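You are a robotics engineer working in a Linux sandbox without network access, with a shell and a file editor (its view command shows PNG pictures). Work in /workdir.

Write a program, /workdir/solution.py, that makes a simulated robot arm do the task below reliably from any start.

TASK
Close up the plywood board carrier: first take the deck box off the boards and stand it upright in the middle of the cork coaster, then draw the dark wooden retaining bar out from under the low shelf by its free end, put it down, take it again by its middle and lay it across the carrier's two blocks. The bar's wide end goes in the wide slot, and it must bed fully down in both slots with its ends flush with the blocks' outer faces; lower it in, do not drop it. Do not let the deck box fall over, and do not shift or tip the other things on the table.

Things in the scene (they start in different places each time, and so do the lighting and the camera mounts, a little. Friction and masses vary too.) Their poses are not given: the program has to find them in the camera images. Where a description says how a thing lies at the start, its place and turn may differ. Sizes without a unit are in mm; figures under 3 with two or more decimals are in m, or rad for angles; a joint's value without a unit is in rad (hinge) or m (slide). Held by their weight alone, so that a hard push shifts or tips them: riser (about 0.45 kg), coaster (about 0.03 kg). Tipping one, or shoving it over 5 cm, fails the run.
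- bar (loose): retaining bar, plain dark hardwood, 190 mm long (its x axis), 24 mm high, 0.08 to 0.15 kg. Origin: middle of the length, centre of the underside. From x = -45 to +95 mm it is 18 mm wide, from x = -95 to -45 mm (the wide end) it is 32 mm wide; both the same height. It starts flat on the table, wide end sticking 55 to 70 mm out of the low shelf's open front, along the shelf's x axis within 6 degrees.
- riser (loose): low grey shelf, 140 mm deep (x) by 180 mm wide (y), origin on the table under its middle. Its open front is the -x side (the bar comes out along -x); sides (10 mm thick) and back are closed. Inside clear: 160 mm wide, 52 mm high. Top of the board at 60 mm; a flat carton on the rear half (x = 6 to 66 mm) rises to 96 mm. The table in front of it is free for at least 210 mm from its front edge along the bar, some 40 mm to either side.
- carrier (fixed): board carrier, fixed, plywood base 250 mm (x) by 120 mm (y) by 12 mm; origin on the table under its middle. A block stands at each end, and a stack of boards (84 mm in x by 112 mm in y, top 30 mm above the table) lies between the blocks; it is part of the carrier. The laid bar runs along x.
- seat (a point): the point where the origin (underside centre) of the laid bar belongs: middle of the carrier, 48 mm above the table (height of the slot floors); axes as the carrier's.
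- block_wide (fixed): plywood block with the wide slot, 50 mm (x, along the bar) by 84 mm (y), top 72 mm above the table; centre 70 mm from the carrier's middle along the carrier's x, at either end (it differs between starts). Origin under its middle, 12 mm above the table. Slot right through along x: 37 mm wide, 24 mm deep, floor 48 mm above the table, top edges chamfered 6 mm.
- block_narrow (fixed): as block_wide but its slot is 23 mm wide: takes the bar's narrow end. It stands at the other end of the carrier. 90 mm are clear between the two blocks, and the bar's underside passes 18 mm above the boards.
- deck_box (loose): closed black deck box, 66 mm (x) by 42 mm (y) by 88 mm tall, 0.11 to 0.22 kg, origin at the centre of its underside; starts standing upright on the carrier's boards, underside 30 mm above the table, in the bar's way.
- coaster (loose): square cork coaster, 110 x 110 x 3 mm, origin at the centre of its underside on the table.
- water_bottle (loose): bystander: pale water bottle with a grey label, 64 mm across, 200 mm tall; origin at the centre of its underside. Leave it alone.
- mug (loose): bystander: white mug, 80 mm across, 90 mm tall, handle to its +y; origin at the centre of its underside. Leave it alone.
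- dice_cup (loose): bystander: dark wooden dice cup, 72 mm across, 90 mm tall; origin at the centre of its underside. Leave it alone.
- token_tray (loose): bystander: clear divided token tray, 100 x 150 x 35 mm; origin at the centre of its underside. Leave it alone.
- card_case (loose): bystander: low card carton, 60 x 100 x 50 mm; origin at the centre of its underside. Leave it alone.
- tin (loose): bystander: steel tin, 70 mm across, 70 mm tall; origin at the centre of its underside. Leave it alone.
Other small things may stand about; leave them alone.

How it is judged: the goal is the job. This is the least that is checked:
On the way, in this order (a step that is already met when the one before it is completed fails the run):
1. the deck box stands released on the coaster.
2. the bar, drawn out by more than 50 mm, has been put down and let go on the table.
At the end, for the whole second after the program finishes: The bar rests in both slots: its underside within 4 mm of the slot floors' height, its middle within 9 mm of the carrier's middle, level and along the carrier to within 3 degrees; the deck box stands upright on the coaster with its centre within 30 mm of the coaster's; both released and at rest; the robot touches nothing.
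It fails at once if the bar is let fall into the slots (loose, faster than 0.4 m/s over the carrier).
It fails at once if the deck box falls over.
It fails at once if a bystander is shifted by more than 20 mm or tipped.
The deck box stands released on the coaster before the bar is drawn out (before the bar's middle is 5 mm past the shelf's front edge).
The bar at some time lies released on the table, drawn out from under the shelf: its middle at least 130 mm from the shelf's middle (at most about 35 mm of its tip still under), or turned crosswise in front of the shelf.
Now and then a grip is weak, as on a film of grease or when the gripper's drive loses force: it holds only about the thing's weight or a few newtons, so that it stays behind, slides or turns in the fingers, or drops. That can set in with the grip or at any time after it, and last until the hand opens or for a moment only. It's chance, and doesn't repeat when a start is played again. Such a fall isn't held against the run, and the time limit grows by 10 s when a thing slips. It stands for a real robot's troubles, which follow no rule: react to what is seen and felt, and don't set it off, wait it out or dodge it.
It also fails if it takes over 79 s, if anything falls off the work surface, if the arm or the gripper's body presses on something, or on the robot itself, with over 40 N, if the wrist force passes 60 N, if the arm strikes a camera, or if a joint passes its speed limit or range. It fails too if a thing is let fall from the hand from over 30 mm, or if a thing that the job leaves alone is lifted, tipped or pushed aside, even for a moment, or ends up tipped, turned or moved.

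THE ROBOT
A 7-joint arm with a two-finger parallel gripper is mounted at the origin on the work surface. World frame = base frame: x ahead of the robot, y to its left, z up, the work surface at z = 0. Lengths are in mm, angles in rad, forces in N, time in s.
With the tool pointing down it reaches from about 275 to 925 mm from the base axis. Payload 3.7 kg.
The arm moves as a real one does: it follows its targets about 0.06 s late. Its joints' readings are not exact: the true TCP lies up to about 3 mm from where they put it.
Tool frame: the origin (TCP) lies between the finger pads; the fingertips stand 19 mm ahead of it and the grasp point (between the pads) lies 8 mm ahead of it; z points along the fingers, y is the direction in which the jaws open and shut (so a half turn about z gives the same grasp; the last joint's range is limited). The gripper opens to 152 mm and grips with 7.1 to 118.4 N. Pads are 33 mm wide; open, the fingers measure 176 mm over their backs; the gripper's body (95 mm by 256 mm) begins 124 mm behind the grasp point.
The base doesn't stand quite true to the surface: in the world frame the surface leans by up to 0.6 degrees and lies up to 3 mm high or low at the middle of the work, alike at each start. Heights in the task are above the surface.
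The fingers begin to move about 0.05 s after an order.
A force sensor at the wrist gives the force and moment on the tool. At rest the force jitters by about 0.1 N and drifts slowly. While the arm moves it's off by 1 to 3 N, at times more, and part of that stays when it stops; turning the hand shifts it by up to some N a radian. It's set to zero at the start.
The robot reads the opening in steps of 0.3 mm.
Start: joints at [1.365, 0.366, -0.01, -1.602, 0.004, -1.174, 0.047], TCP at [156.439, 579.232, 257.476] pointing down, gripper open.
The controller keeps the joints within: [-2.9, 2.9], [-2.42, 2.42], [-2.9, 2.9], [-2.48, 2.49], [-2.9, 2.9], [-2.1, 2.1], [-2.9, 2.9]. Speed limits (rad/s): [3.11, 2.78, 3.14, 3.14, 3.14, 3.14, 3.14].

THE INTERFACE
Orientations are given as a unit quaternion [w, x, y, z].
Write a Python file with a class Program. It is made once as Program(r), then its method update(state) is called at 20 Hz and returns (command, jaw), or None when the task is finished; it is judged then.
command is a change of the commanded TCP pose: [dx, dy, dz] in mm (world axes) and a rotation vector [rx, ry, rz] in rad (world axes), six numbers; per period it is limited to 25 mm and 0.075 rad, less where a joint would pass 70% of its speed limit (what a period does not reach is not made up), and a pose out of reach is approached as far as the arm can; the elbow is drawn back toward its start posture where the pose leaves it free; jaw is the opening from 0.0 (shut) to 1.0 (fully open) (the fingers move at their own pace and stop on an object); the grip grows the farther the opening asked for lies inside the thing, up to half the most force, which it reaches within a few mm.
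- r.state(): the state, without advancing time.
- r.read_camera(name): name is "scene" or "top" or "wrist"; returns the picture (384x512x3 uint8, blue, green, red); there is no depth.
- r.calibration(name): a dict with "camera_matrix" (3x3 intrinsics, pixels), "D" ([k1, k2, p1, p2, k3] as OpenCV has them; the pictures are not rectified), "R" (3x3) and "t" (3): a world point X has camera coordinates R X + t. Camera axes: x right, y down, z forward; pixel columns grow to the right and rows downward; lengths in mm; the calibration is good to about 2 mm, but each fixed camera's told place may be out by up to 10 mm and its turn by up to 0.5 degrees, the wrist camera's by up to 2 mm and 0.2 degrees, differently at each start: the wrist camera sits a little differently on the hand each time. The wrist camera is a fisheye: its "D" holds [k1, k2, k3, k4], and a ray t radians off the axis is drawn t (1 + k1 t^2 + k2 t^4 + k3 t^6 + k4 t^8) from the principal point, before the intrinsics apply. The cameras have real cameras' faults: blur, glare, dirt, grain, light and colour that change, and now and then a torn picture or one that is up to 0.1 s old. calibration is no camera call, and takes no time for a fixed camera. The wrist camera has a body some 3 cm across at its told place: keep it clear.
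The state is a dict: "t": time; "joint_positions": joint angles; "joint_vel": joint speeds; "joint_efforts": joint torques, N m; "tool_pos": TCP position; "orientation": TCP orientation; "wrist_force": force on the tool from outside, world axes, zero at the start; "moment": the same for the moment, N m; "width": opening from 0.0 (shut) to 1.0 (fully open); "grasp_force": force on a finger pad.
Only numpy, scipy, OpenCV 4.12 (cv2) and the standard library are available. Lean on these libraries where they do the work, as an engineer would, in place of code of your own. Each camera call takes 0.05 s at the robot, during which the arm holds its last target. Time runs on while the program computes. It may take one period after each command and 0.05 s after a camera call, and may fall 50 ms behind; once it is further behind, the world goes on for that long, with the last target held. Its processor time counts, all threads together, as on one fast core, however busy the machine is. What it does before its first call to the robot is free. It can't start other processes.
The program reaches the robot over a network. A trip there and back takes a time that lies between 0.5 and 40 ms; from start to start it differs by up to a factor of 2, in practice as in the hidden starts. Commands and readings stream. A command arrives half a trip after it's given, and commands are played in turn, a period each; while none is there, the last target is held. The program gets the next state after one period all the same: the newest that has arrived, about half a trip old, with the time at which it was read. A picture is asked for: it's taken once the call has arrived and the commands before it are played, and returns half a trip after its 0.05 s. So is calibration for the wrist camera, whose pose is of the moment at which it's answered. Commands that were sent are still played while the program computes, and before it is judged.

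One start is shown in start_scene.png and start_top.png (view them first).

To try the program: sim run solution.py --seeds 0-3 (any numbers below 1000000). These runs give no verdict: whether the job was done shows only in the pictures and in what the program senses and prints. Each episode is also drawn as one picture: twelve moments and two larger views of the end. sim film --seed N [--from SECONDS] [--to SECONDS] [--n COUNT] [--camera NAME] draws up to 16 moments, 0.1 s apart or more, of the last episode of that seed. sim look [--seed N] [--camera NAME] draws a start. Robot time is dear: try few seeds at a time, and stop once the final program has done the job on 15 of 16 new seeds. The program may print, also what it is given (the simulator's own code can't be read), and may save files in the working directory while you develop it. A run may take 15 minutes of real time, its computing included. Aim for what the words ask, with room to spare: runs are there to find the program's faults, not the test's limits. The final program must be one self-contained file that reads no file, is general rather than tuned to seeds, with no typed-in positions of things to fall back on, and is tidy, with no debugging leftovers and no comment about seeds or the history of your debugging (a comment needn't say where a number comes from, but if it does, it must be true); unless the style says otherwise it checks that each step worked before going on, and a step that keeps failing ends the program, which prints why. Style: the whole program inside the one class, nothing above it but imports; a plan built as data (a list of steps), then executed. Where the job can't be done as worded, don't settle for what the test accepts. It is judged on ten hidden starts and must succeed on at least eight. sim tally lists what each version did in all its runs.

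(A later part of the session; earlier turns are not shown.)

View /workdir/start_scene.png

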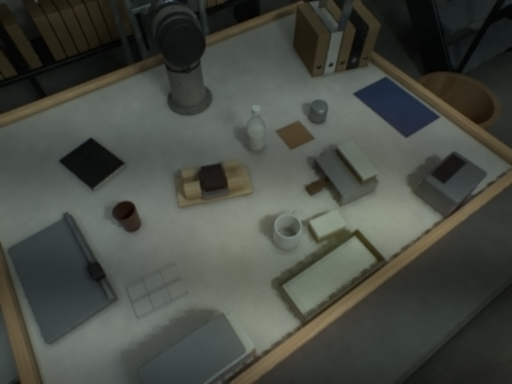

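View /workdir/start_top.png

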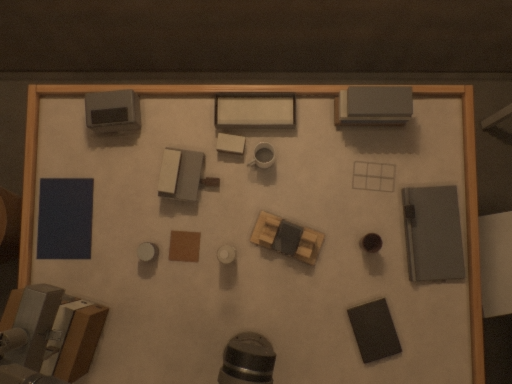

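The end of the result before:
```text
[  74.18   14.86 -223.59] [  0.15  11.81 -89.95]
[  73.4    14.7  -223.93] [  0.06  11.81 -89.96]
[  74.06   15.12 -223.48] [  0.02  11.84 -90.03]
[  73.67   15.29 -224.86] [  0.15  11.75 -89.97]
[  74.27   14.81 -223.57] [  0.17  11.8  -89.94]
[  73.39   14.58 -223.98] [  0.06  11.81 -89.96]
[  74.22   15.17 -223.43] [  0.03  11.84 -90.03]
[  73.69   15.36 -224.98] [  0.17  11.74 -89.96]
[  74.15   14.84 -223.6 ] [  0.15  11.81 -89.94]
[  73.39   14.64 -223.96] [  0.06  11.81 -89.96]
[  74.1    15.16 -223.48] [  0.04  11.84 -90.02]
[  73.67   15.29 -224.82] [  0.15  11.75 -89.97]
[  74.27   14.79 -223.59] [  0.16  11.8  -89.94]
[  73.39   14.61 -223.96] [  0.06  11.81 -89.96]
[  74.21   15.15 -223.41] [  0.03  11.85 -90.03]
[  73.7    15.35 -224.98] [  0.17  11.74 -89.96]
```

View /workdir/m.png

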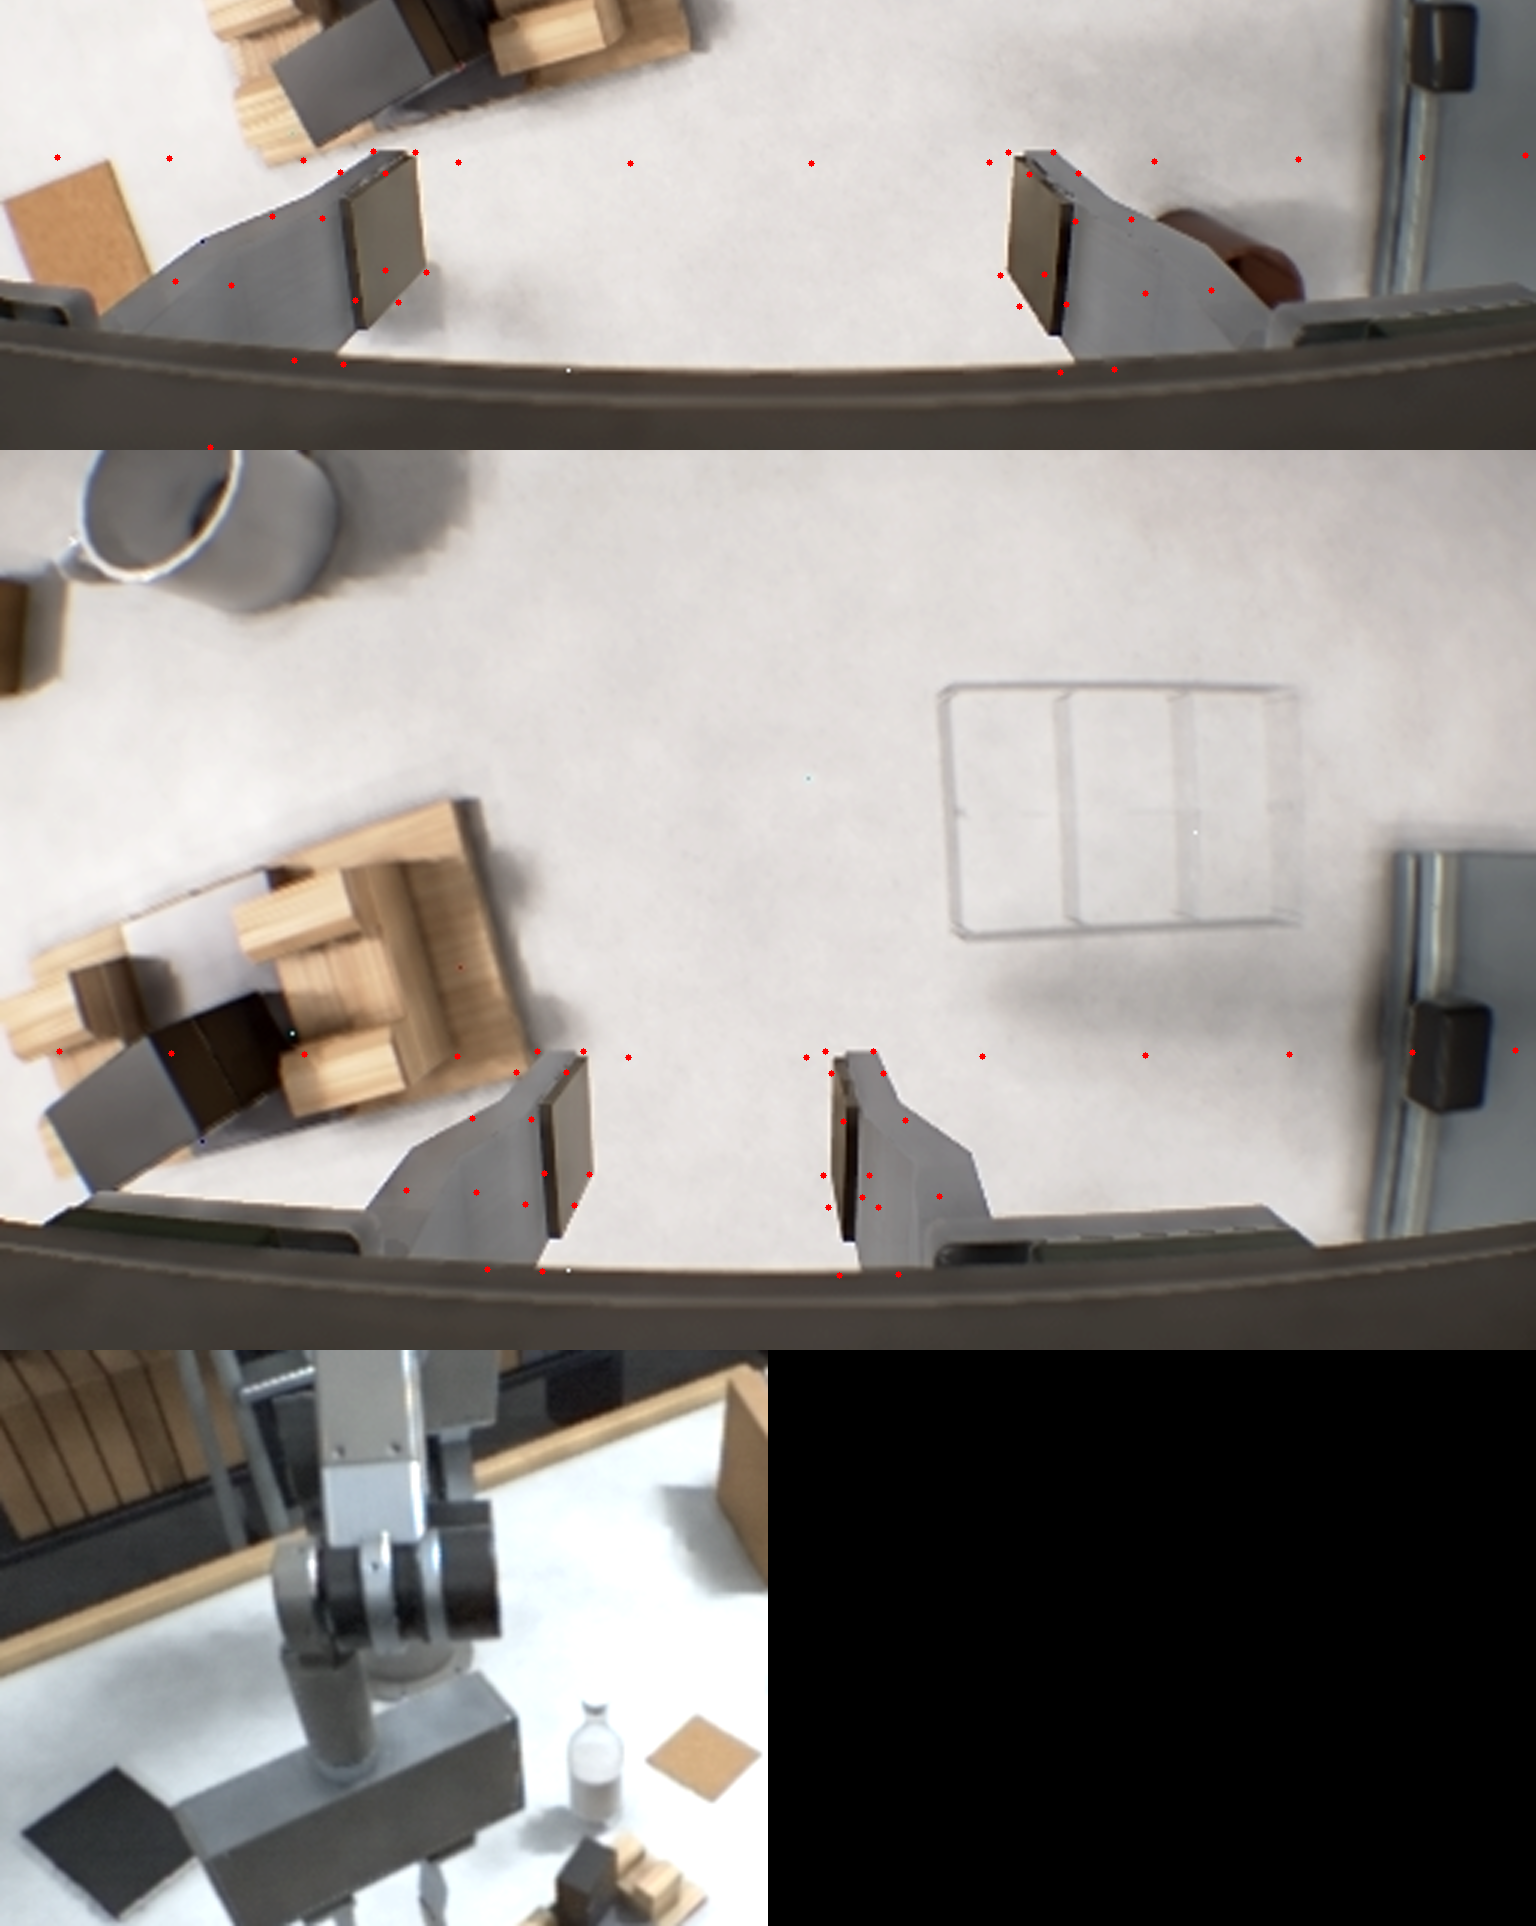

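```bash
cd /workdir; cat > vis.py <<'E'
import itertools
from types import SimpleNamespace

import cv2
import numpy as np
from scipy import ndimage, optimize
from scipy.spatial.transform import Rotation


class Program:
    # Shapes are lists of cuboids (x0, x1, y0, y1, z0, z1) in the thing's own frame.
    BAR = [(-95, -45, -16, 16, 0, 24), (-45, 95, -9, 9, 0, 24)]
    BOX = [(-33, 33, -21, 21, 0, 88)]
    COASTER = [(-55, 55, -55, 55, 0, 3)]
    SHELF = [(-70, 70, -90, 90, 52, 60), (-70, 70, -90, -80, 0, 52), (-70, 70, 80, 90, 0, 52),
             (60, 70, -80, 80, 0, 52), (6, 66, -82, 82, 60, 96)]
    # The carrier's wide slot is at -x, like the bar's wide end; a step stands for each chamfer.
    CARRIER = [(-125, 125, -60, 60, 0, 12), (-42, 42, -56, 56, 12, 30),
               (-95, -45, -42, 42, 12, 48), (45, 95, -42, 42, 12, 48),
               (-95, -45, 18.5, 42, 48, 66), (-95, -45, -42, -18.5, 48, 66),
               (-95, -45, 24.5, 42, 66, 72), (-95, -45, -42, -24.5, 66, 72),
               (45, 95, 11.5, 42, 48, 66), (45, 95, -42, -11.5, 48, 66),
               (45, 95, 17.5, 42, 66, 72), (45, 95, -42, -17.5, 66, 72)]
    BOTTLE = [(5, 32), (130, 32), (150, 27), (172, 13), (185, 13), (186, 15), (200, 15)]  # (z, radius)
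    CELL = 4.0                          # mm per pixel of a plan view
    PLAN_ORIGIN = (100.0, -760.0)
    PLAN_SIZE = (220, 380)
    REACH = (275, 925)

    def __init__(self, r):
        self.r = r
        cv2.setNumThreads(1)
        self.models = {name: self.edge_model(shape, pitch) for name, shape, pitch in (
            ("bar", self.BAR, 4), ("box", self.BOX, 5), ("coaster", self.COASTER, 8),
            ("shelf", self.SHELF, 10), ("carrier", self.CARRIER, 8))}
        self.poses = {}
        self.lenses = {}

    # ---------------------------------------------------------------- geometry

    @staticmethod
    def pose(x, y, z=0.0, yaw=0.0, pitch=0.0, roll=0.0):
        return np.array([x, y, z, yaw, pitch, roll], float)

    @staticmethod
    def axes(pose):
        return Rotation.from_euler("ZYX", pose[3:]).as_matrix()

    def to_world(self, pose, points):
        return np.asarray(points, float) @ self.axes(pose).T + pose[:3]

    def to_local(self, pose, points):
        return (np.asarray(points, float) - pose[:3]) @ self.axes(pose)

    @staticmethod
    def grid(*ranges):
        return np.stack(np.meshgrid(*ranges, indexing="ij"), -1).reshape(-1, len(ranges))

    @staticmethod
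    def span(half, step):
        n = int(half // step)
        return step * np.arange(-n, n + 1.0)

    @staticmethod
    def edge_model(shape, pitch):
        """Points along the convex edges of a shape, with the edges' directions."""
        solids = np.array(shape, float).reshape(-1, 3, 2)
        points, tangents = [], []
        for solid, axis in itertools.product(solids, range(3)):
            a, b = (axis + 1) % 3, (axis + 2) % 3
            n = max(1, round(np.ptp(solid[axis]) / pitch))
            along = solid[axis, 0] + (np.arange(n) + 0.5) / n * np.ptp(solid[axis])
            around = np.zeros((4, 3))
            around[:, [a, b]] = list(itertools.product((-0.2, 0.2), repeat=2))
            for s, u, v in itertools.product(along, solid[a], solid[b]):
                point = np.zeros(3)
                point[[axis, a, b]] = s, u, v
                probes = (point + around)[:, None]
                if ((probes > solids[..., 0]) & (probes < solids[..., 1])).all(2).any(1).sum() == 1:
                    points.append(point)
                    tangents.append(np.eye(3)[axis])
        return SimpleNamespace(solids=solids, points=np.array(points), tangents=np.array(tangents))

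    def hidden(self, points, eye, name, pose):
        """Which world points the thing `name` at `pose` hides from `eye`."""
        solids = self.models[name].solids + [0.2, -0.2]
        start = self.to_local(pose, points)
        ray = self.to_local(pose, eye) - start + 1e-9
        low = (solids[:, None, :, 0] - start) / ray
        high = (solids[:, None, :, 1] - start) / ray
        enter, leave = np.minimum(low, high).max(2), np.maximum(low, high).min(2)
        return ((enter < leave) & (leave > 0)).any(0)

    # ---------------------------------------------------------------- pictures

    def make_view(self, name, image, cal):
        """A rectified picture: log brightness and warmth against the table, and their gradients."""
        lens, distortion = np.array(cal["camera_matrix"], float), np.array(cal["D"], float)
        if name not in self.lenses:
            pinhole, size = lens.copy(), (512, 384)
            rectifier = cv2.initUndistortRectifyMap
            if name == "wrist":
                pinhole[:2, 2] += 64, 28
                size, rectifier = (640, 312), cv2.fisheye.initUndistortRectifyMap
            self.lenses[name] = pinhole, rectifier(lens, distortion, np.eye(3), pinhole, size, cv2.CV_32FC1)
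        pinhole, (map_u, map_v) = self.lenses[name]
        image = cv2.remap(np.float32(image), map_u, map_v, cv2.INTER_CUBIC, borderMode=cv2.BORDER_REPLICATE)
        middle = image[100:280:4, 100:-100:4].reshape(-1, 3)
        table = middle[np.argsort(middle[:, 1])[len(middle) // 2:len(middle) * 9 // 10]].mean(0)
        log = np.log(np.maximum(image, 0) / np.maximum(table, 1) + 0.08)
        tone = cv2.transform(log, np.float32([[0.25, 0.5, 0.25], [-1, 0, 1]]))
        gradients = []
        for sigma in (0.8, 1.8):
            smooth = cv2.GaussianBlur(tone, None, sigma)
            gradients.append(cv2.merge([cv2.Sobel(smooth, -1, *order, scale=(0.6 + sigma / 2) / 8)
                                        for order in ((1, 0), (0, 1))]))
        usable = np.uint8((map_u > 3) & (map_u < 508) & (map_v > 3) & (map_v < (256 if name == "wrist" else 380)))
        turn, shift = np.array(cal["R"], float), np.array(cal["t"], float).ravel()
        return SimpleNamespace(tone=tone, gradients=gradients, usable=usable, eye=-turn.T @ shift,
                               matrix=pinhole @ np.c_[turn, shift], screens={}, image=image)

    @staticmethod
    def project(view, points):
        rays = points @ view.matrix[:, :3].T + view.matrix[:, 3]
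        return np.float32(rays[..., :2] / rays[..., 2:])

    def normals(self, view, points, tangents):
        along = self.project(view, points + tangents) - self.project(view, points)
        return along[..., ::-1] * np.float32([1, -1]) / (np.linalg.norm(along, axis=-1, keepdims=True) + 1e-9)

    def edge_strength(self, view, pixels, normals, coarse):
        """How clearly (0 to 1) the picture has an edge with the given normal at each pixel."""
        g = cv2.remap(view.gradients[coarse], pixels, None, cv2.INTER_LINEAR)
        nu, nv = normals[..., 0], normals[..., 1]
        across = cv2.magnitude(g[..., 0] * nu + g[..., 2] * nv, g[..., 1] * nu + g[..., 3] * nv)
        along = cv2.magnitude(g[..., 0] * nv - g[..., 2] * nu, g[..., 1] * nv - g[..., 3] * nu)
        strength = np.maximum(across - along, 0)
        return strength / (strength + 0.06) * cv2.remap(view.usable, pixels, None, cv2.INTER_NEAREST)

    def visible_edges(self, name, pose, view):
        """The model's edge points that the view shows, and their normals in the picture."""
        model = self.models[name]
        points = self.to_world(pose, model.points)
        pixels = self.project(view, points)
        shown = cv2.remap(view.usable, pixels[None], None, cv2.INTER_NEAREST)[0] > 0
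        for other, where in {**view.screens, name: pose}.items():
            shown &= ~self.hidden(points, view.eye, other, where)
        return model.points[shown], self.normals(view, points[shown], model.tangents[shown] @ self.axes(pose).T)

    def search(self, name, views, guess, shifts, turns, keep=3):
        """The best few poses among `guess` shifted (in its own frame) and turned."""
        offsets = np.c_[shifts, np.zeros(len(shifts))] @ self.axes(self.pose(0, 0, 0, guess[3])).T
        found = []
        for turn in turns:
            pose = guess + self.pose(0, 0, 0, turn)
            total, count = np.zeros(len(offsets)), 1
            for view in views:
                points, normals = (part[::2] for part in self.visible_edges(name, pose, view))
                if len(points):
                    pixels = self.project(view, self.to_world(pose, points) + offsets[:, None])
                    total += self.edge_strength(view, pixels, normals, True).sum(1)
                    count += len(points)
            best = total.argmax()
            found.append((total[best] / count, pose + self.pose(*offsets[best])))
        scores = np.array([score for score, _ in found])
        peaks = np.flatnonzero(scores == ndimage.maximum_filter1d(scores, 3))
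        return [found[i] for i in peaks[np.argsort(-scores[peaks])][:keep]]

    def refine(self, name, views, guess, free=(0, 1, 3)):
        """Adjust the `free` parts of a pose so that the model's edges lie on the pictures' edges."""
        free = list(free)
        unit = np.array([1, 1, 1, 0.012, 0.012, 0.03])[free]
        pose, score = guess.copy(), 0.0
        for coarse in (True, False):
            edges = [(view, *self.visible_edges(name, pose, view)) for view in views]
            edges = [edge for edge in edges if len(edge[1])]
            count = sum(len(edge[1]) for edge in edges)
            if count < 20:
                return 0.0, guess

            def misfit(change):
                trial = pose.copy()
                trial[free] += change * unit
                turn = self.axes(trial)
                return -sum(self.edge_strength(view, self.project(view, points @ turn.T + trial[:3])[None],
                                               normals, coarse).sum() for view, points, normals in edges) / count

            simplex = np.vstack([np.zeros(len(free)), np.eye(len(free)) * (2.0 if coarse else 0.8)])
            fit = optimize.minimize(misfit, simplex[0], method="Nelder-Mead", options=dict(
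                initial_simplex=simplex, xatol=0.4 if coarse else 0.1, fatol=1.0, maxfev=120))
            pose[free] += fit.x * unit
            score = -fit.fun
        return score, pose

    def fit(self, name, views, guess, reach, swing, free=(0, 1, 3), keep=2):
        """Score and pose of a thing within `reach` mm and `swing` rad of a guess."""
        shifts = self.grid(self.span(reach, 3), self.span(reach, 3))
        step = 4.5 / np.abs(self.models[name].points[:, :2]).max()
        rough = self.search(name, views, guess, shifts, self.span(swing, step), keep)
        return max((self.refine(name, views, pose, free) for _, pose in rough), key=lambda fit: fit[0])

    # ---------------------------------------------------------------- fixed cameras

    def plan_points(self):
        return self.grid(*(origin + self.CELL * np.arange(n) for origin, n in zip(self.PLAN_ORIGIN, self.PLAN_SIZE)))

    def plan_view(self, view, height):
        """The view's brightness and warmth on a level plane; rows run along x, columns along y."""
        points = self.plan_points()
        pixels = self.project(view, np.c_[points, np.full(len(points), height)]).reshape(*self.PLAN_SIZE, 2)
        return cv2.remap(view.tone, pixels, None, cv2.INTER_LINEAR, borderMode=cv2.BORDER_REPLICATE)

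    def match_patch(self, image, half_size, hole, turns, count, taken=()):
        """Poses of the rectangles (less a middle band, `hole`) where `image` is high and around which it is low."""
        n = int((np.hypot(*half_size) + 20) / self.CELL)
        cells = self.grid(self.span(n, 1), self.span(n, 1)) * self.CELL
        maps = []
        for turn in turns:
            local = np.abs(cells @ self.axes(self.pose(0, 0, 0, turn))[:2, :2])
            inside = (local < half_size).all(1) & (local[:, 0] >= hole)
            rim = (local < np.add(half_size, 18)).all(1) & ~inside
            kernel = (inside / inside.sum() - rim / rim.sum()).reshape(2 * n + 1, -1)
            maps.append(cv2.filter2D(image, -1, np.float32(kernel)).ravel())
        maps, points = np.array(maps), self.plan_points()
        radius = np.linalg.norm(points, axis=1)
        scores = np.where((radius > self.REACH[0]) & (radius < self.REACH[1]), maps.max(0), -1)
        for centre, size in taken:
            scores[np.linalg.norm(points - centre[:2], axis=1) < size] = -1
        found = []
        for _ in range(count):
            best = scores.argmax()
            found.append((scores[best], self.pose(*points[best], 0, turns[maps[:, best].argmax()])))
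            scores[np.linalg.norm(points - points[best], axis=1) < 50] = -1
        return found

    def find_things(self, top):
        plan = self.plan_view(top, 12)
        plan -= np.median(plan[40:180, 70:310], (0, 1))
        warm = np.clip((plan[..., 1] - 0.1) / 0.3, 0, 1)
        s1, carrier = self.match_patch(warm, (125, 60), 42, np.radians(np.arange(0, 180, 6)), 1)[0]
        s2, coaster = self.match_patch(warm, (55, 55), 0, np.radians(np.arange(0, 90, 10)), 1, [(carrier, 135)])[0]
        dark = np.clip(-plan[..., 0] / 0.6, 0, 1)
        stubs = self.match_patch(dark * np.clip(plan[..., 1] / 0.25, 0, 1), (27, 16), 0,
                                 np.radians(np.arange(0, 180, 15)), 6, [(carrier, 140), (coaster, 70)])
        options = []
        for weight, stub in stubs:
            for side in (0, np.pi):
                for turn in self.span(0.45, 0.075):
                    guess = stub + self.pose(0, 0, 0, side + turn)
                    guess[:3] = self.to_world(guess, (102, 0, 0))
                    (score, shelf), = self.search("shelf", [top], guess, self.grid(self.span(15, 5), self.span(55, 5)), [0])
                    options.append((score + 0.15 * weight, shelf, stub, score, weight))
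        options.sort(key=lambda o: -o[0])
        _, shelf, stub, s3, s4 = options[0]
        other = next(o for o in options if o[2] is not stub)
        print(np.round([s1, s2, s3, s4, other[3], other[4]], 2))
        bar = self.pose(*stub[:2], 0, shelf[3])
        bar[:3] = self.to_world(bar, (67, 0, 0))
        return dict(carrier=carrier, coaster=coaster, shelf=shelf, bar=bar)

    def find_bottle(self, views):
        """Where the bottle's outline best fits the fixed cameras' pictures."""
        heights, radii = np.transpose(self.BOTTLE)
        z = np.linspace(10, 198, 16)
        r, slope = np.interp(z, heights, radii), (np.interp(z + 4, heights, radii) - np.interp(z - 4, heights, radii)) / 8
        ring = np.exp(2j * np.pi * np.arange(12) / 12)

        def scores(places, coarse):
            total = 0
            for view in views:
                sight = (places - view.eye[:2]) @ [1, 1j]
                side = 1j * (sight / abs(sight))[:, None]
                steep = abs(sight).mean() < 0.4 * view.eye[2]
                if steep:
                    rim, height = np.r_[32 * ring, 15 * ring] + 0 * side, np.repeat([110, 200], 12)
                    along, rise = 1j * rim / abs(rim), 0 * height
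                else:
                    rim, height = side * np.r_[r, -r], np.r_[z, z]
                    along, rise = side * np.r_[slope, -slope], 1 + 0 * height
                points = np.stack([places[:, :1] + rim.real, places[:, 1:] + rim.imag, height + 0 * rim.real], -1)
                tangents = np.stack([along.real, along.imag, rise + 0 * rim.real], -1)
                strength = self.edge_strength(view, self.project(view, points), self.normals(view, points, tangents), coarse)
                total = total + np.minimum(strength, 0.2).mean(1)
            return total
        return scores
E
cat > tv.py <<'E'
import cv2,numpy as np,pickle,glob,time
from vis import Program
np.set_printoptions(precision=2,suppress=True,linewidth=200)
P=Program(None)
def draw(v,things,S=3):
    im=v.image/np.percentile(v.image,85)*200
    im=cv2.resize(np.clip(im,0,255).astype(np.uint8),None,fx=S,fy=S,interpolation=cv2.INTER_CUBIC)
    for n,p in things.items():
        pts,_=P.visible_edges(n,p,v)
        for u in P.project(v,P.to_world(p,pts)): cv2.circle(im,tuple(int(a*8) for a in (u+.5)*S-.5),8,(0,255,0) if n!='box' else (0,0,255),-1,cv2.LINE_AA,3)
    return im
if __name__=='__main__':
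  o=[]
  for f in sorted(glob.glob('data/p[01]*')):
    d=pickle.load(open(f,'rb'))
    t=time.process_time()
    top=P.make_view('top',np.mean(d['top'],0),d['ctop'])
    th=P.find_things(top)
    print(time.process_time()-t)
    o.append(draw(top,th)[360:900,330:1130][:,:])
  cv2.imwrite('m.png',cv2.resize(np.vstack([np.hstack(o[i:i+4]) for i in range(0,16,4)]),None,fx=.62,fy=.62,interpolation=cv2.INTER_AREA))
E
OMP_NUM_THREADS=1 python3 tv.py
```

View /workdir/m.png

```text
[0.59 0.87 0.48 0.43 0.35 0.4 ]
0.46116300599999993
[0.59 0.91 0.36 0.72 0.27 0.51]
0.45088718699999997
[0.7  0.9  0.56 0.79 0.4  0.3 ]
0.440044439
[0.64 0.9  0.41 0.69 0.29 0.46]
0.437964837
[0.6  0.89 0.36 0.82 0.27 0.73]
0.4659246699999997
[0.71 0.89 0.41 0.3  0.37 0.45]
0.4536921989999998
[0.69 0.89 0.39 0.81 0.27 0.46]
0.48957995600000004
[0.75 0.9  0.44 0.75 0.33 0.52]
0.47025545300000005
[0.62 0.91 0.4  0.83 0.26 0.46]
0.45273831899999983
[0.48 0.87 0.44 0.79 0.32 0.28]
0.4196976619999999
[0.55 0.89 0.42 0.79 0.33 0.36]
0.4295656000000001
[0.34 0.47 0.33 0.45 0.25 0.37]
0.4361028460000007
[0.65 0.91 0.42 0.83 0.25 0.52]
0.4294804009999993
[0.56 0.67 0.48 0.18 0.37 0.2 ]
0.43708631500000017
[0.46 0.56 0.41 0.56 0.29 0.39]
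0.44773494500000055
[0.66 0.93 0.35 0.82 0.24 0.61]
0.4196345429999999
```

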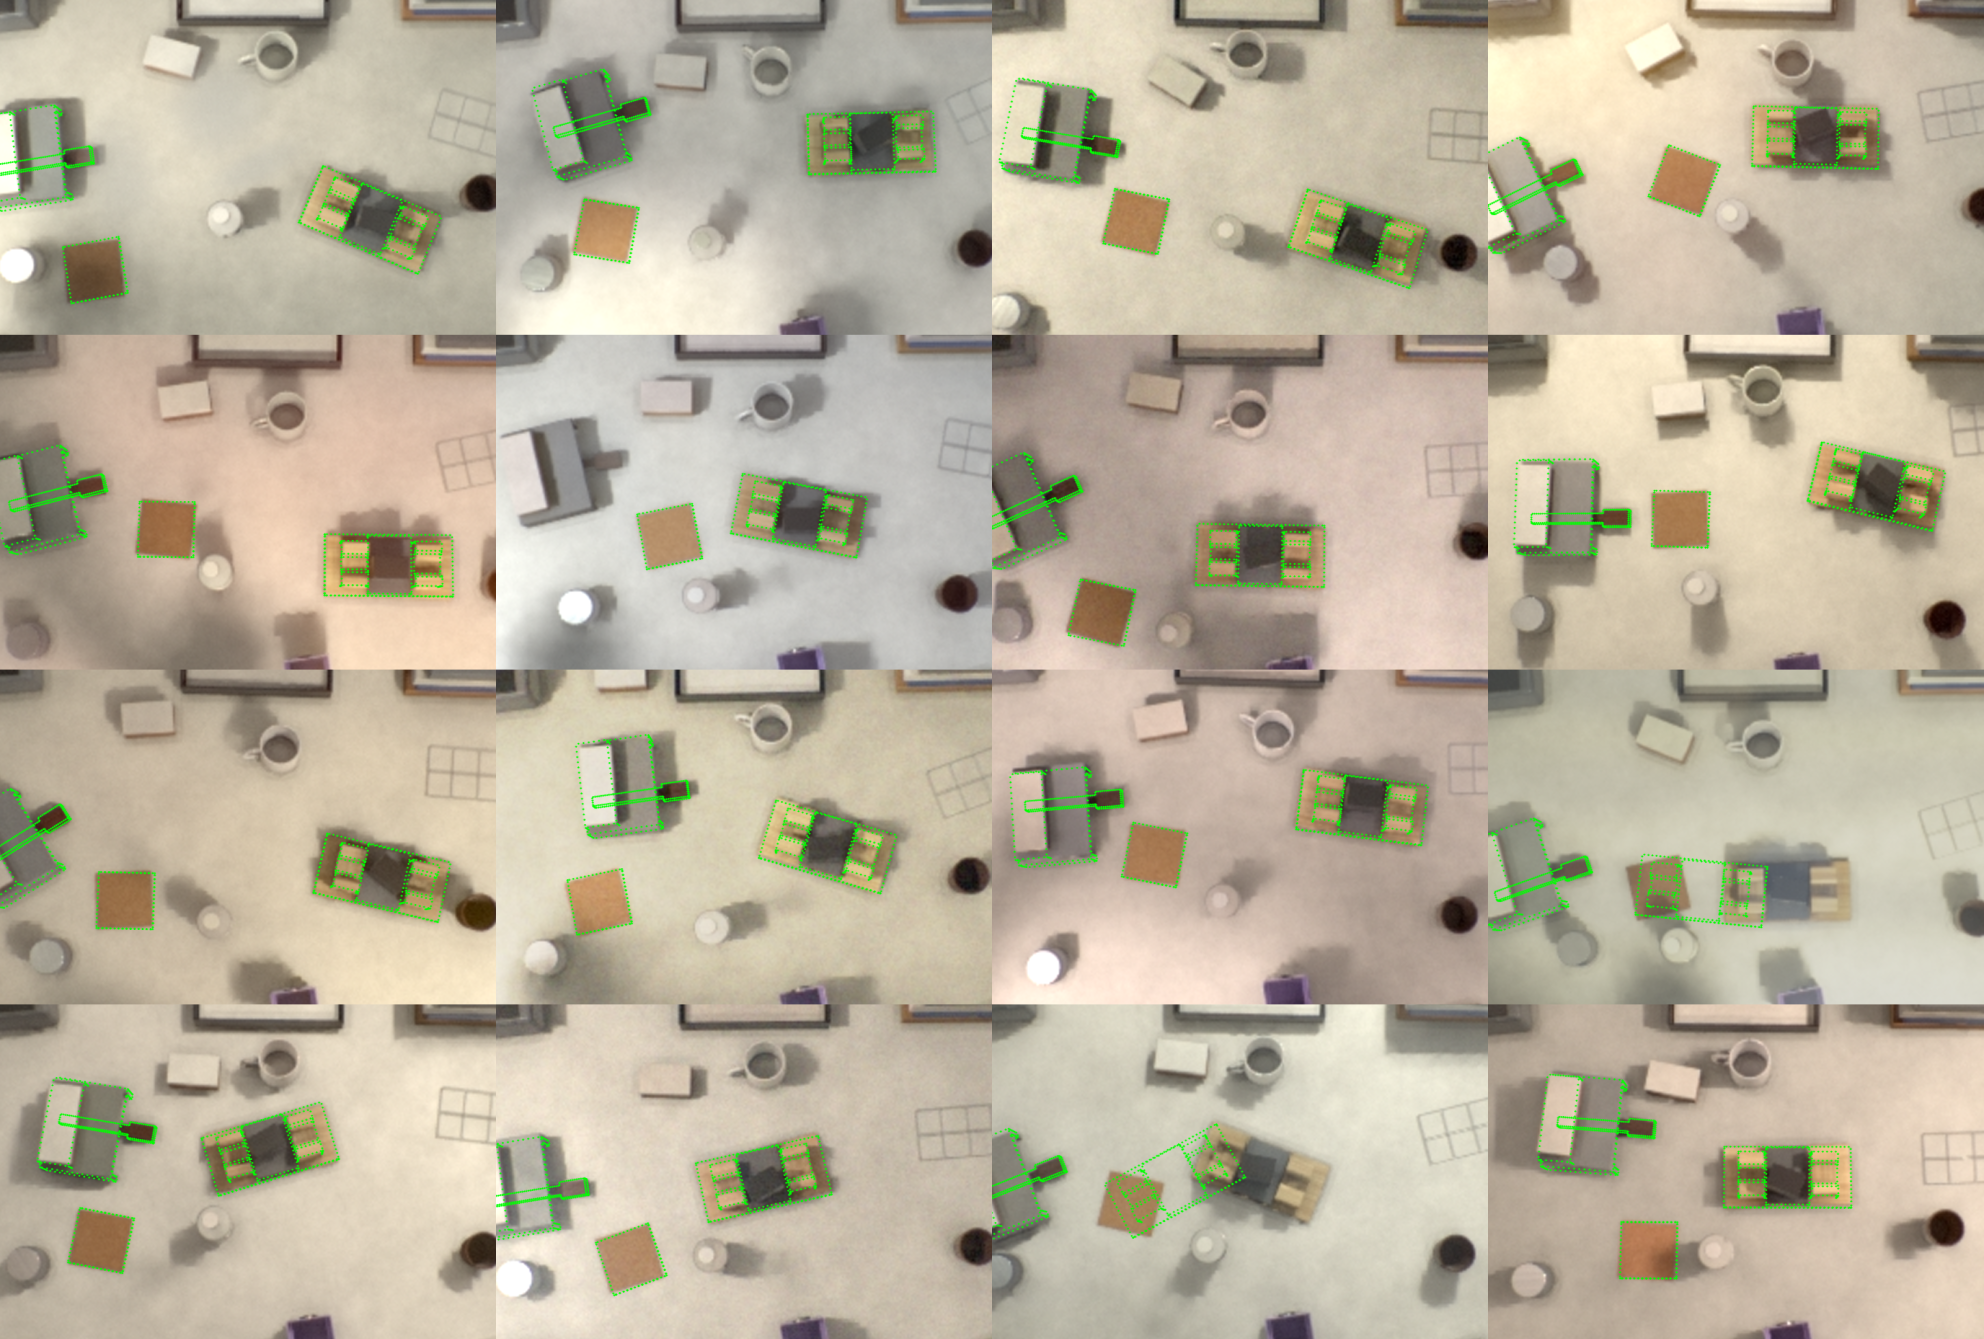

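```bash
cd /workdir; python3 - <<'E'
s=open('vis.py').read()
i=s.index('    def plan_view(')
s=s[:i]+'''    def plan_view(self, view, height):
        """Darkness and warmth against the table nearby, on a level plane; rows run along x."""
        points = self.plan_points()
        pixels = self.project(view, np.c_[points, np.full(len(points), height)]).reshape(*self.PLAN_SIZE, 2)
        plan = cv2.remap(view.tone, pixels, None, cv2.INTER_LINEAR, borderMode=cv2.BORDER_REPLICATE)
        table = ndimage.median_filter(plan[::8, ::8], size=(11, 11, 1))
        plan -= cv2.resize(table, self.PLAN_SIZE[::-1])
        return -plan[..., 0], plan[..., 1]

    def match_patch(self, layers, half_size, step, count, taken=()):
        """Best poses of a rectangle against its surroundings.

        Each layer is a plan picture and the range of |x| within the rectangle where it should be high."""
        n = int((np.hypot(*half_size) + 20) / self.CELL)
        cells = self.grid(self.span(n, 1), self.span(n, 1)) * self.CELL
        turns = np.arange(0, np.pi / 2 if half_size[0] == half_size[1] else np.pi, step)
        maps = np.zeros((len(turns), np.prod(self.PLAN_SIZE)), np.float32)
        for response, turn in zip(maps, turns):
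            local = np.abs(cells @ self.axes(self.pose(0, 0, 0, turn))[:2, :2])
            for image, (start, end) in layers:
                inside = (local[:, 0] >= start) & (local[:, 0] < end) & (local[:, 1] < half_size[1])
                rim = (local < np.add(half_size, 18)).all(1) & ~inside
                kernel = (inside / inside.sum() - rim / rim.sum()).reshape(2 * n + 1, -1)
                response += cv2.filter2D(image, -1, np.float32(kernel)).ravel()
        points = self.plan_points()
        radius = np.linalg.norm(points, axis=1)
        scores = np.where((radius > self.REACH[0]) & (radius < self.REACH[1]), maps.max(0), -1)
        for centre, size in taken:
            scores[np.linalg.norm(points - centre[:2], axis=1) < size] = -1
        found = []
        for _ in range(count):
            best = scores.argmax()
            found.append((scores[best], self.pose(*points[best], 0, turns[maps[:, best].argmax()])))
            scores[np.linalg.norm(points - points[best], axis=1) < 50] = -1
        return found

    @staticmethod
    def shift_view(view, shift):
        """Correct a camera's told place by `shift`."""
        view.eye = view.eye + shift
        view.matrix[:, 3] -= view.matrix[:, :3] @ shift

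    def find_coaster(self, top, scene):
        """The warm square on which both fixed cameras agree; it also brings them into line."""
        options = []
        warmth = np.clip((self.plan_view(top, 3)[1] - 0.05) / 0.25, 0, 1)
        for weight, guess in self.match_patch([(warmth, (0, 55))], (55, 55), 0.17, 3):
            above, aside = self.fit("coaster", [top], guess, 6, 0.1, keep=1), self.fit("coaster", [scene], guess, 39, 0.1, keep=1)
            options.append((weight + above[0] + aside[0], above[1], aside[1]))
        print('coaster', np.round([o[0] for o in options], 2), end=' ')
        _, above, aside = max(options, key=lambda option: option[0])
        self.shift_view(scene, (above - aside)[:3])
        return above

    def find_carrier(self, views, coaster):
        darkness, warmth = self.plan_view(views[0], 25)
        layers = [(np.clip((warmth - 0.05) / 0.25, 0, 1), (45, 125)), (np.clip(darkness - warmth, 0, 0.8), (0, 42))]
        options = [(weight, *self.search("carrier", views, guess, self.grid(self.span(12, 4), self.span(12, 4)),
                                         self.span(0.12, 0.04))[0])
                   for weight, guess in self.match_patch(layers, (125, 60), 0.13, 3, [(coaster, 100)])]
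        print('carrier', np.round([o[:2] for o in options], 2).tolist(), end=' ')
        return max(options, key=lambda option: option[0] + 2 * option[1])[2]

    def find_shelf(self, views, taken):
        """The shelf and the bar: a dark brown stub with the shelf's outline behind it."""
        brown = np.mean([np.clip(darkness / 0.6, 0, 1) * np.clip(warmth / 0.25, 0, 1)
                         for darkness, warmth in (self.plan_view(view, 15) for view in views)], 0)
        options = []
        for weight, stub in self.match_patch([(brown, (0, 27))], (27, 16), 0.26, 5, taken):
            for turn in np.r_[self.span(0.4, 0.1), np.pi + self.span(0.4, 0.1)]:
                guess = stub + self.pose(0, 0, 0, turn)
                guess[:3] = self.to_world(guess, (102, 0, 0))
                score, shelf = self.search("shelf", views, guess, self.grid(self.span(15, 5), self.span(55, 5)), [0])[0]
                options.append((score + 0.2 * weight, shelf, stub))
        options.sort(key=lambda o: -o[0])
        sc, shelf, stub = max(options, key=lambda option: option[0])
        print('shelf', round(sc, 2), round(next(o for o in options if o[2] is not stub)[0], 2), end=' ')
        shelf = self.refine("shelf", views, shelf)[1]
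        bar = self.pose(*stub[:2], 0, shelf[3])
        bar[:3] = self.to_world(bar, (67, 0, 0))
        return shelf, bar

    def bottle_scores(self, view, places, coarse):
        """How well the bottle's outline fits a view at each place: its rims from above, else its sides."""
        sight = (places - view.eye[:2]) @ [1, 1j]
        side = 1j * (sight / abs(sight))[:, None]
        if view.eye[2] > 2.5 * np.median(abs(sight)):
            ring = side * np.exp(2j * np.pi * np.arange(16) / 16)
            rim, height = np.c_[32 * ring, 15 * ring[:, ::2]], np.repeat([115, 200], [16, 8])
            along, rise = 1j * rim / abs(rim), 0
        else:
            height = np.tile(np.linspace(15, 195, 12), 2)
            below, at, above = (np.repeat([1, -1], 12) * np.interp(height + dz, *np.transpose(self.BOTTLE))
                                for dz in (-4, 0, 4))
            rim, along, rise = side * at, side * (above - below) / 8, 1
        points = np.stack(np.broadcast_arrays(places[:, :1] + rim.real, places[:, 1:] + rim.imag, height), -1)
        tangents = np.stack(np.broadcast_arrays(along.real, along.imag, rise), -1)
        strength = self.edge_strength(view, self.project(view, points), self.normals(view, points, tangents), coarse)
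        return np.minimum(strength, 0.15).mean(1) / 0.15

    def find_bottle(self, views, taken):
        places = self.grid(self.span(900, 5), self.span(900, 5))
        radius = np.linalg.norm(places, axis=1)
        free = (radius > self.REACH[0]) & (radius < self.REACH[1]) & (places[:, 0] > 0)
        free &= np.min([np.linalg.norm(places - centre[:2], axis=1) for centre, _ in taken], 0) < 330
        for centre, size in taken:
            free &= np.linalg.norm(places - centre[:2], axis=1) > size
        places = places[free][:32000]
        parts = [self.bottle_scores(view, places, False) for view in views]
        scores = sum(parts)
        b = scores.argmax()
        far = np.linalg.norm(places - places[b], axis=1) > 40
        print('bottle', len(places), places[b], np.round([p[b] for p in parts], 2), round(scores[b], 2), round(scores[far].max(), 2), places[far][scores[far].argmax()], end=' ')
        return places[b]
'''
open('vis.py','w').write(s)
s=open('tv.py').read()
s=s[:s.index("if __name__")]+'''
def bottle(im,v,b,S=3):
    for z,r in P.BOTTLE:
        a=np.linspace(0,6.28,14)
        for u in P.project(v,np.c_[b[0]+r*np.cos(a),b[1]+r*np.sin(a),z+0*a]): cv2.circle(im,tuple(int(a*8) for a in (u+.5)*S-.5),6,(0,0,255),-1,cv2.LINE_AA,3)
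if __name__=='__main__':
  o=[]
  for f in sorted(glob.glob('data/p[01]*')):
    d=pickle.load(open(f,'rb'))
    t=[time.process_time()]
    top,sc=V=[P.make_view(n,np.mean(d[n],0),d['c'+n]) for n in('top','scene')]
    co=P.find_coaster(*V);t.append(time.process_time())
    ca=P.find_carrier(V,co);t.append(time.process_time())
    sh,bar=P.find_shelf(V,[(ca,130),(co,70)]);t.append(time.process_time())
    b=P.find_bottle(V,[(ca,90),(co,80),(sh,100)]);t.append(time.process_time())
    print(np.diff(t))
    im=draw(sc,dict(coaster=co,carrier=ca,shelf=sh,bar=bar));bottle(im,sc,b)
    o.append(im[240:780,440:1240])
  cv2.imwrite('m.png',cv2.resize(np.vstack([np.hstack(o[i:i+4]) for i in range(0,16,4)]),None,fx=.62,fy=.62,interpolation=cv2.INTER_AREA))
'''
open('tv.py','w').write(s)
E
OMP_NUM_THREADS=1 python3 tv.py
```

View /workdir/m.png

```text
coaster [2.2  1.36 1.1 ] carrier [[1.38, 0.34], [0.74, 0.29], [0.68, 0.22]] shelf 0.56 0.35 bottle 25625 [460.  30.] [0.84 0.77] 1.61 1.57 [ 505. -455.] [0.15 0.35 0.26 0.29]
coaster [2.21 1.35 1.34] carrier [[1.42, 0.39], [0.75, 0.22], [0.7, 0.25]] shelf 0.53 0.3 bottle 24974 [405.  85.] [0.62 0.96] 1.58 1.51 [ 390. -410.] [0.13 0.35 0.27 0.22]
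coaster [2.26 1.37 1.46] carrier [[1.45, 0.4], [0.73, 0.25], [0.71, 0.24]] shelf 0.64 0.35 bottle 23370 [435.  15.] [0.87 0.88] 1.74 1.43 [ 405. -420.] [0.13 0.32 0.26 0.18]
coaster [2.25 1.31 1.41] carrier [[1.36, 0.36], [0.81, 0.22], [0.69, 0.22]] shelf 0.54 0.36 bottle 24543 [735. -95.] [0.89 0.75] 1.63 1.59 [435.  15.] [0.13 0.32 0.26 0.26]
coaster [2.25 1.48 1.27] carrier [[1.1, 0.38], [0.61, 0.29], [0.56, 0.2]] shelf 0.54 0.37 bottle 25117 [410.  65.] [0.87 0.85] 1.72 1.46 [720. -60.] [0.14 0.34 0.27 0.23]
coaster [2.22 1.45 1.48] carrier [[1.39, 0.48], [0.71, 0.25], [0.67, 0.27]] shelf 0.57 0.36 bottle 20981 [365.  80.] [0.91 0.85] 1.76 1.46 [ 370. -405.] [0.14 0.34 0.3  0.17]
coaster [2.28 1.5  1.35] carrier [[1.38, 0.42], [0.8, 0.28], [0.61, 0.27]] shelf 0.55 0.3 bottle 21418 [315.  95.] [0.88 0.98] 1.86 1.51 [730. -30.] [0.13 0.33 0.26 0.18]
coaster [2.26 1.36 1.32] carrier [[1.43, 0.43], [0.74, 0.29], [0.71, 0.25]] shelf 0.57 0.33 bottle 24745 [ 350. -385.] [0.88 0.79] 1.67 1.59 [380.  75.] [0.13 0.34 0.27 0.21]
coaster [2.21 1.5  1.33] carrier [[1.21, 0.4], [0.6, 0.23], [0.58, 0.21]] shelf 0.58 0.31 bottle 25991 [ 430. -450.] [0.65 0.81] 1.46 1.44 [385.  45.] [0.13 0.33 0.27 0.21]
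coaster [2.14 1.12 1.24] carrier [[1.27, 0.42], [0.71, 0.34], [0.67, 0.25]] shelf 0.55 0.32 bottle 23647 [390.  65.] [0.93 0.71] 1.64 1.54 [785. -65.] [0.14 0.34 0.28 0.25]
coaster [2.21 1.35 1.29] carrier [[1.37, 0.41], [0.74, 0.28], [0.64, 0.21]] shelf 0.54 0.32 bottle 23982 [400.  15.] [0.77 0.95] 1.72 1.62 [ 395. -425.] [0.13 0.32 0.25 0.21]
coaster [2.14 1.3  1.05] carrier [[0.97, 0.42], [0.62, 0.25], [0.51, 0.18]] shelf 0.49 0.27 bottle 21523 [330. 120.] [0.91 0.88] 1.79 1.43 [155. 505.] [0.13 0.33 0.25 0.18]
coaster [2.28 1.37 1.46] carrier [[1.41, 0.44], [0.7, 0.24], [0.65, 0.2]] shelf 0.59 0.3 bottle 21529 [425.  80.] [0.65 0.83] 1.48 1.44 [750. -40.] [0.14 0.34 0.28 0.24]
coaster [2.17 1.51 1.26] carrier [[1.43, 0.42], [0.73, 0.23], [0.67, 0.2]] shelf 0.57 0.34 bottle 21753 [395.  75.] [0.96 0.86] 1.82 1.55 [765. -35.] [0.14 0.34 0.29 0.18]
coaster [2.24 1.16 1.16] carrier [[1.22, 0.38], [0.74, 0.26], [0.6, 0.23]] shelf 0.53 0.37 bottle 21829 [385.  60.] [0.75 0.73] 1.49 1.44 [330. 440.] [0.15 0.33 0.26 0.19]
coaster [2.1  1.41 1.43] carrier [[1.41, 0.41], [0.7, 0.22], [0.67, 0.21]] shelf 0.45 0.31 bottle 20948 [ 455. -390.] [0.86 0.78] 1.65 1.57 [395.  35.] [0.13 0.33 0.27 0.22]
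```

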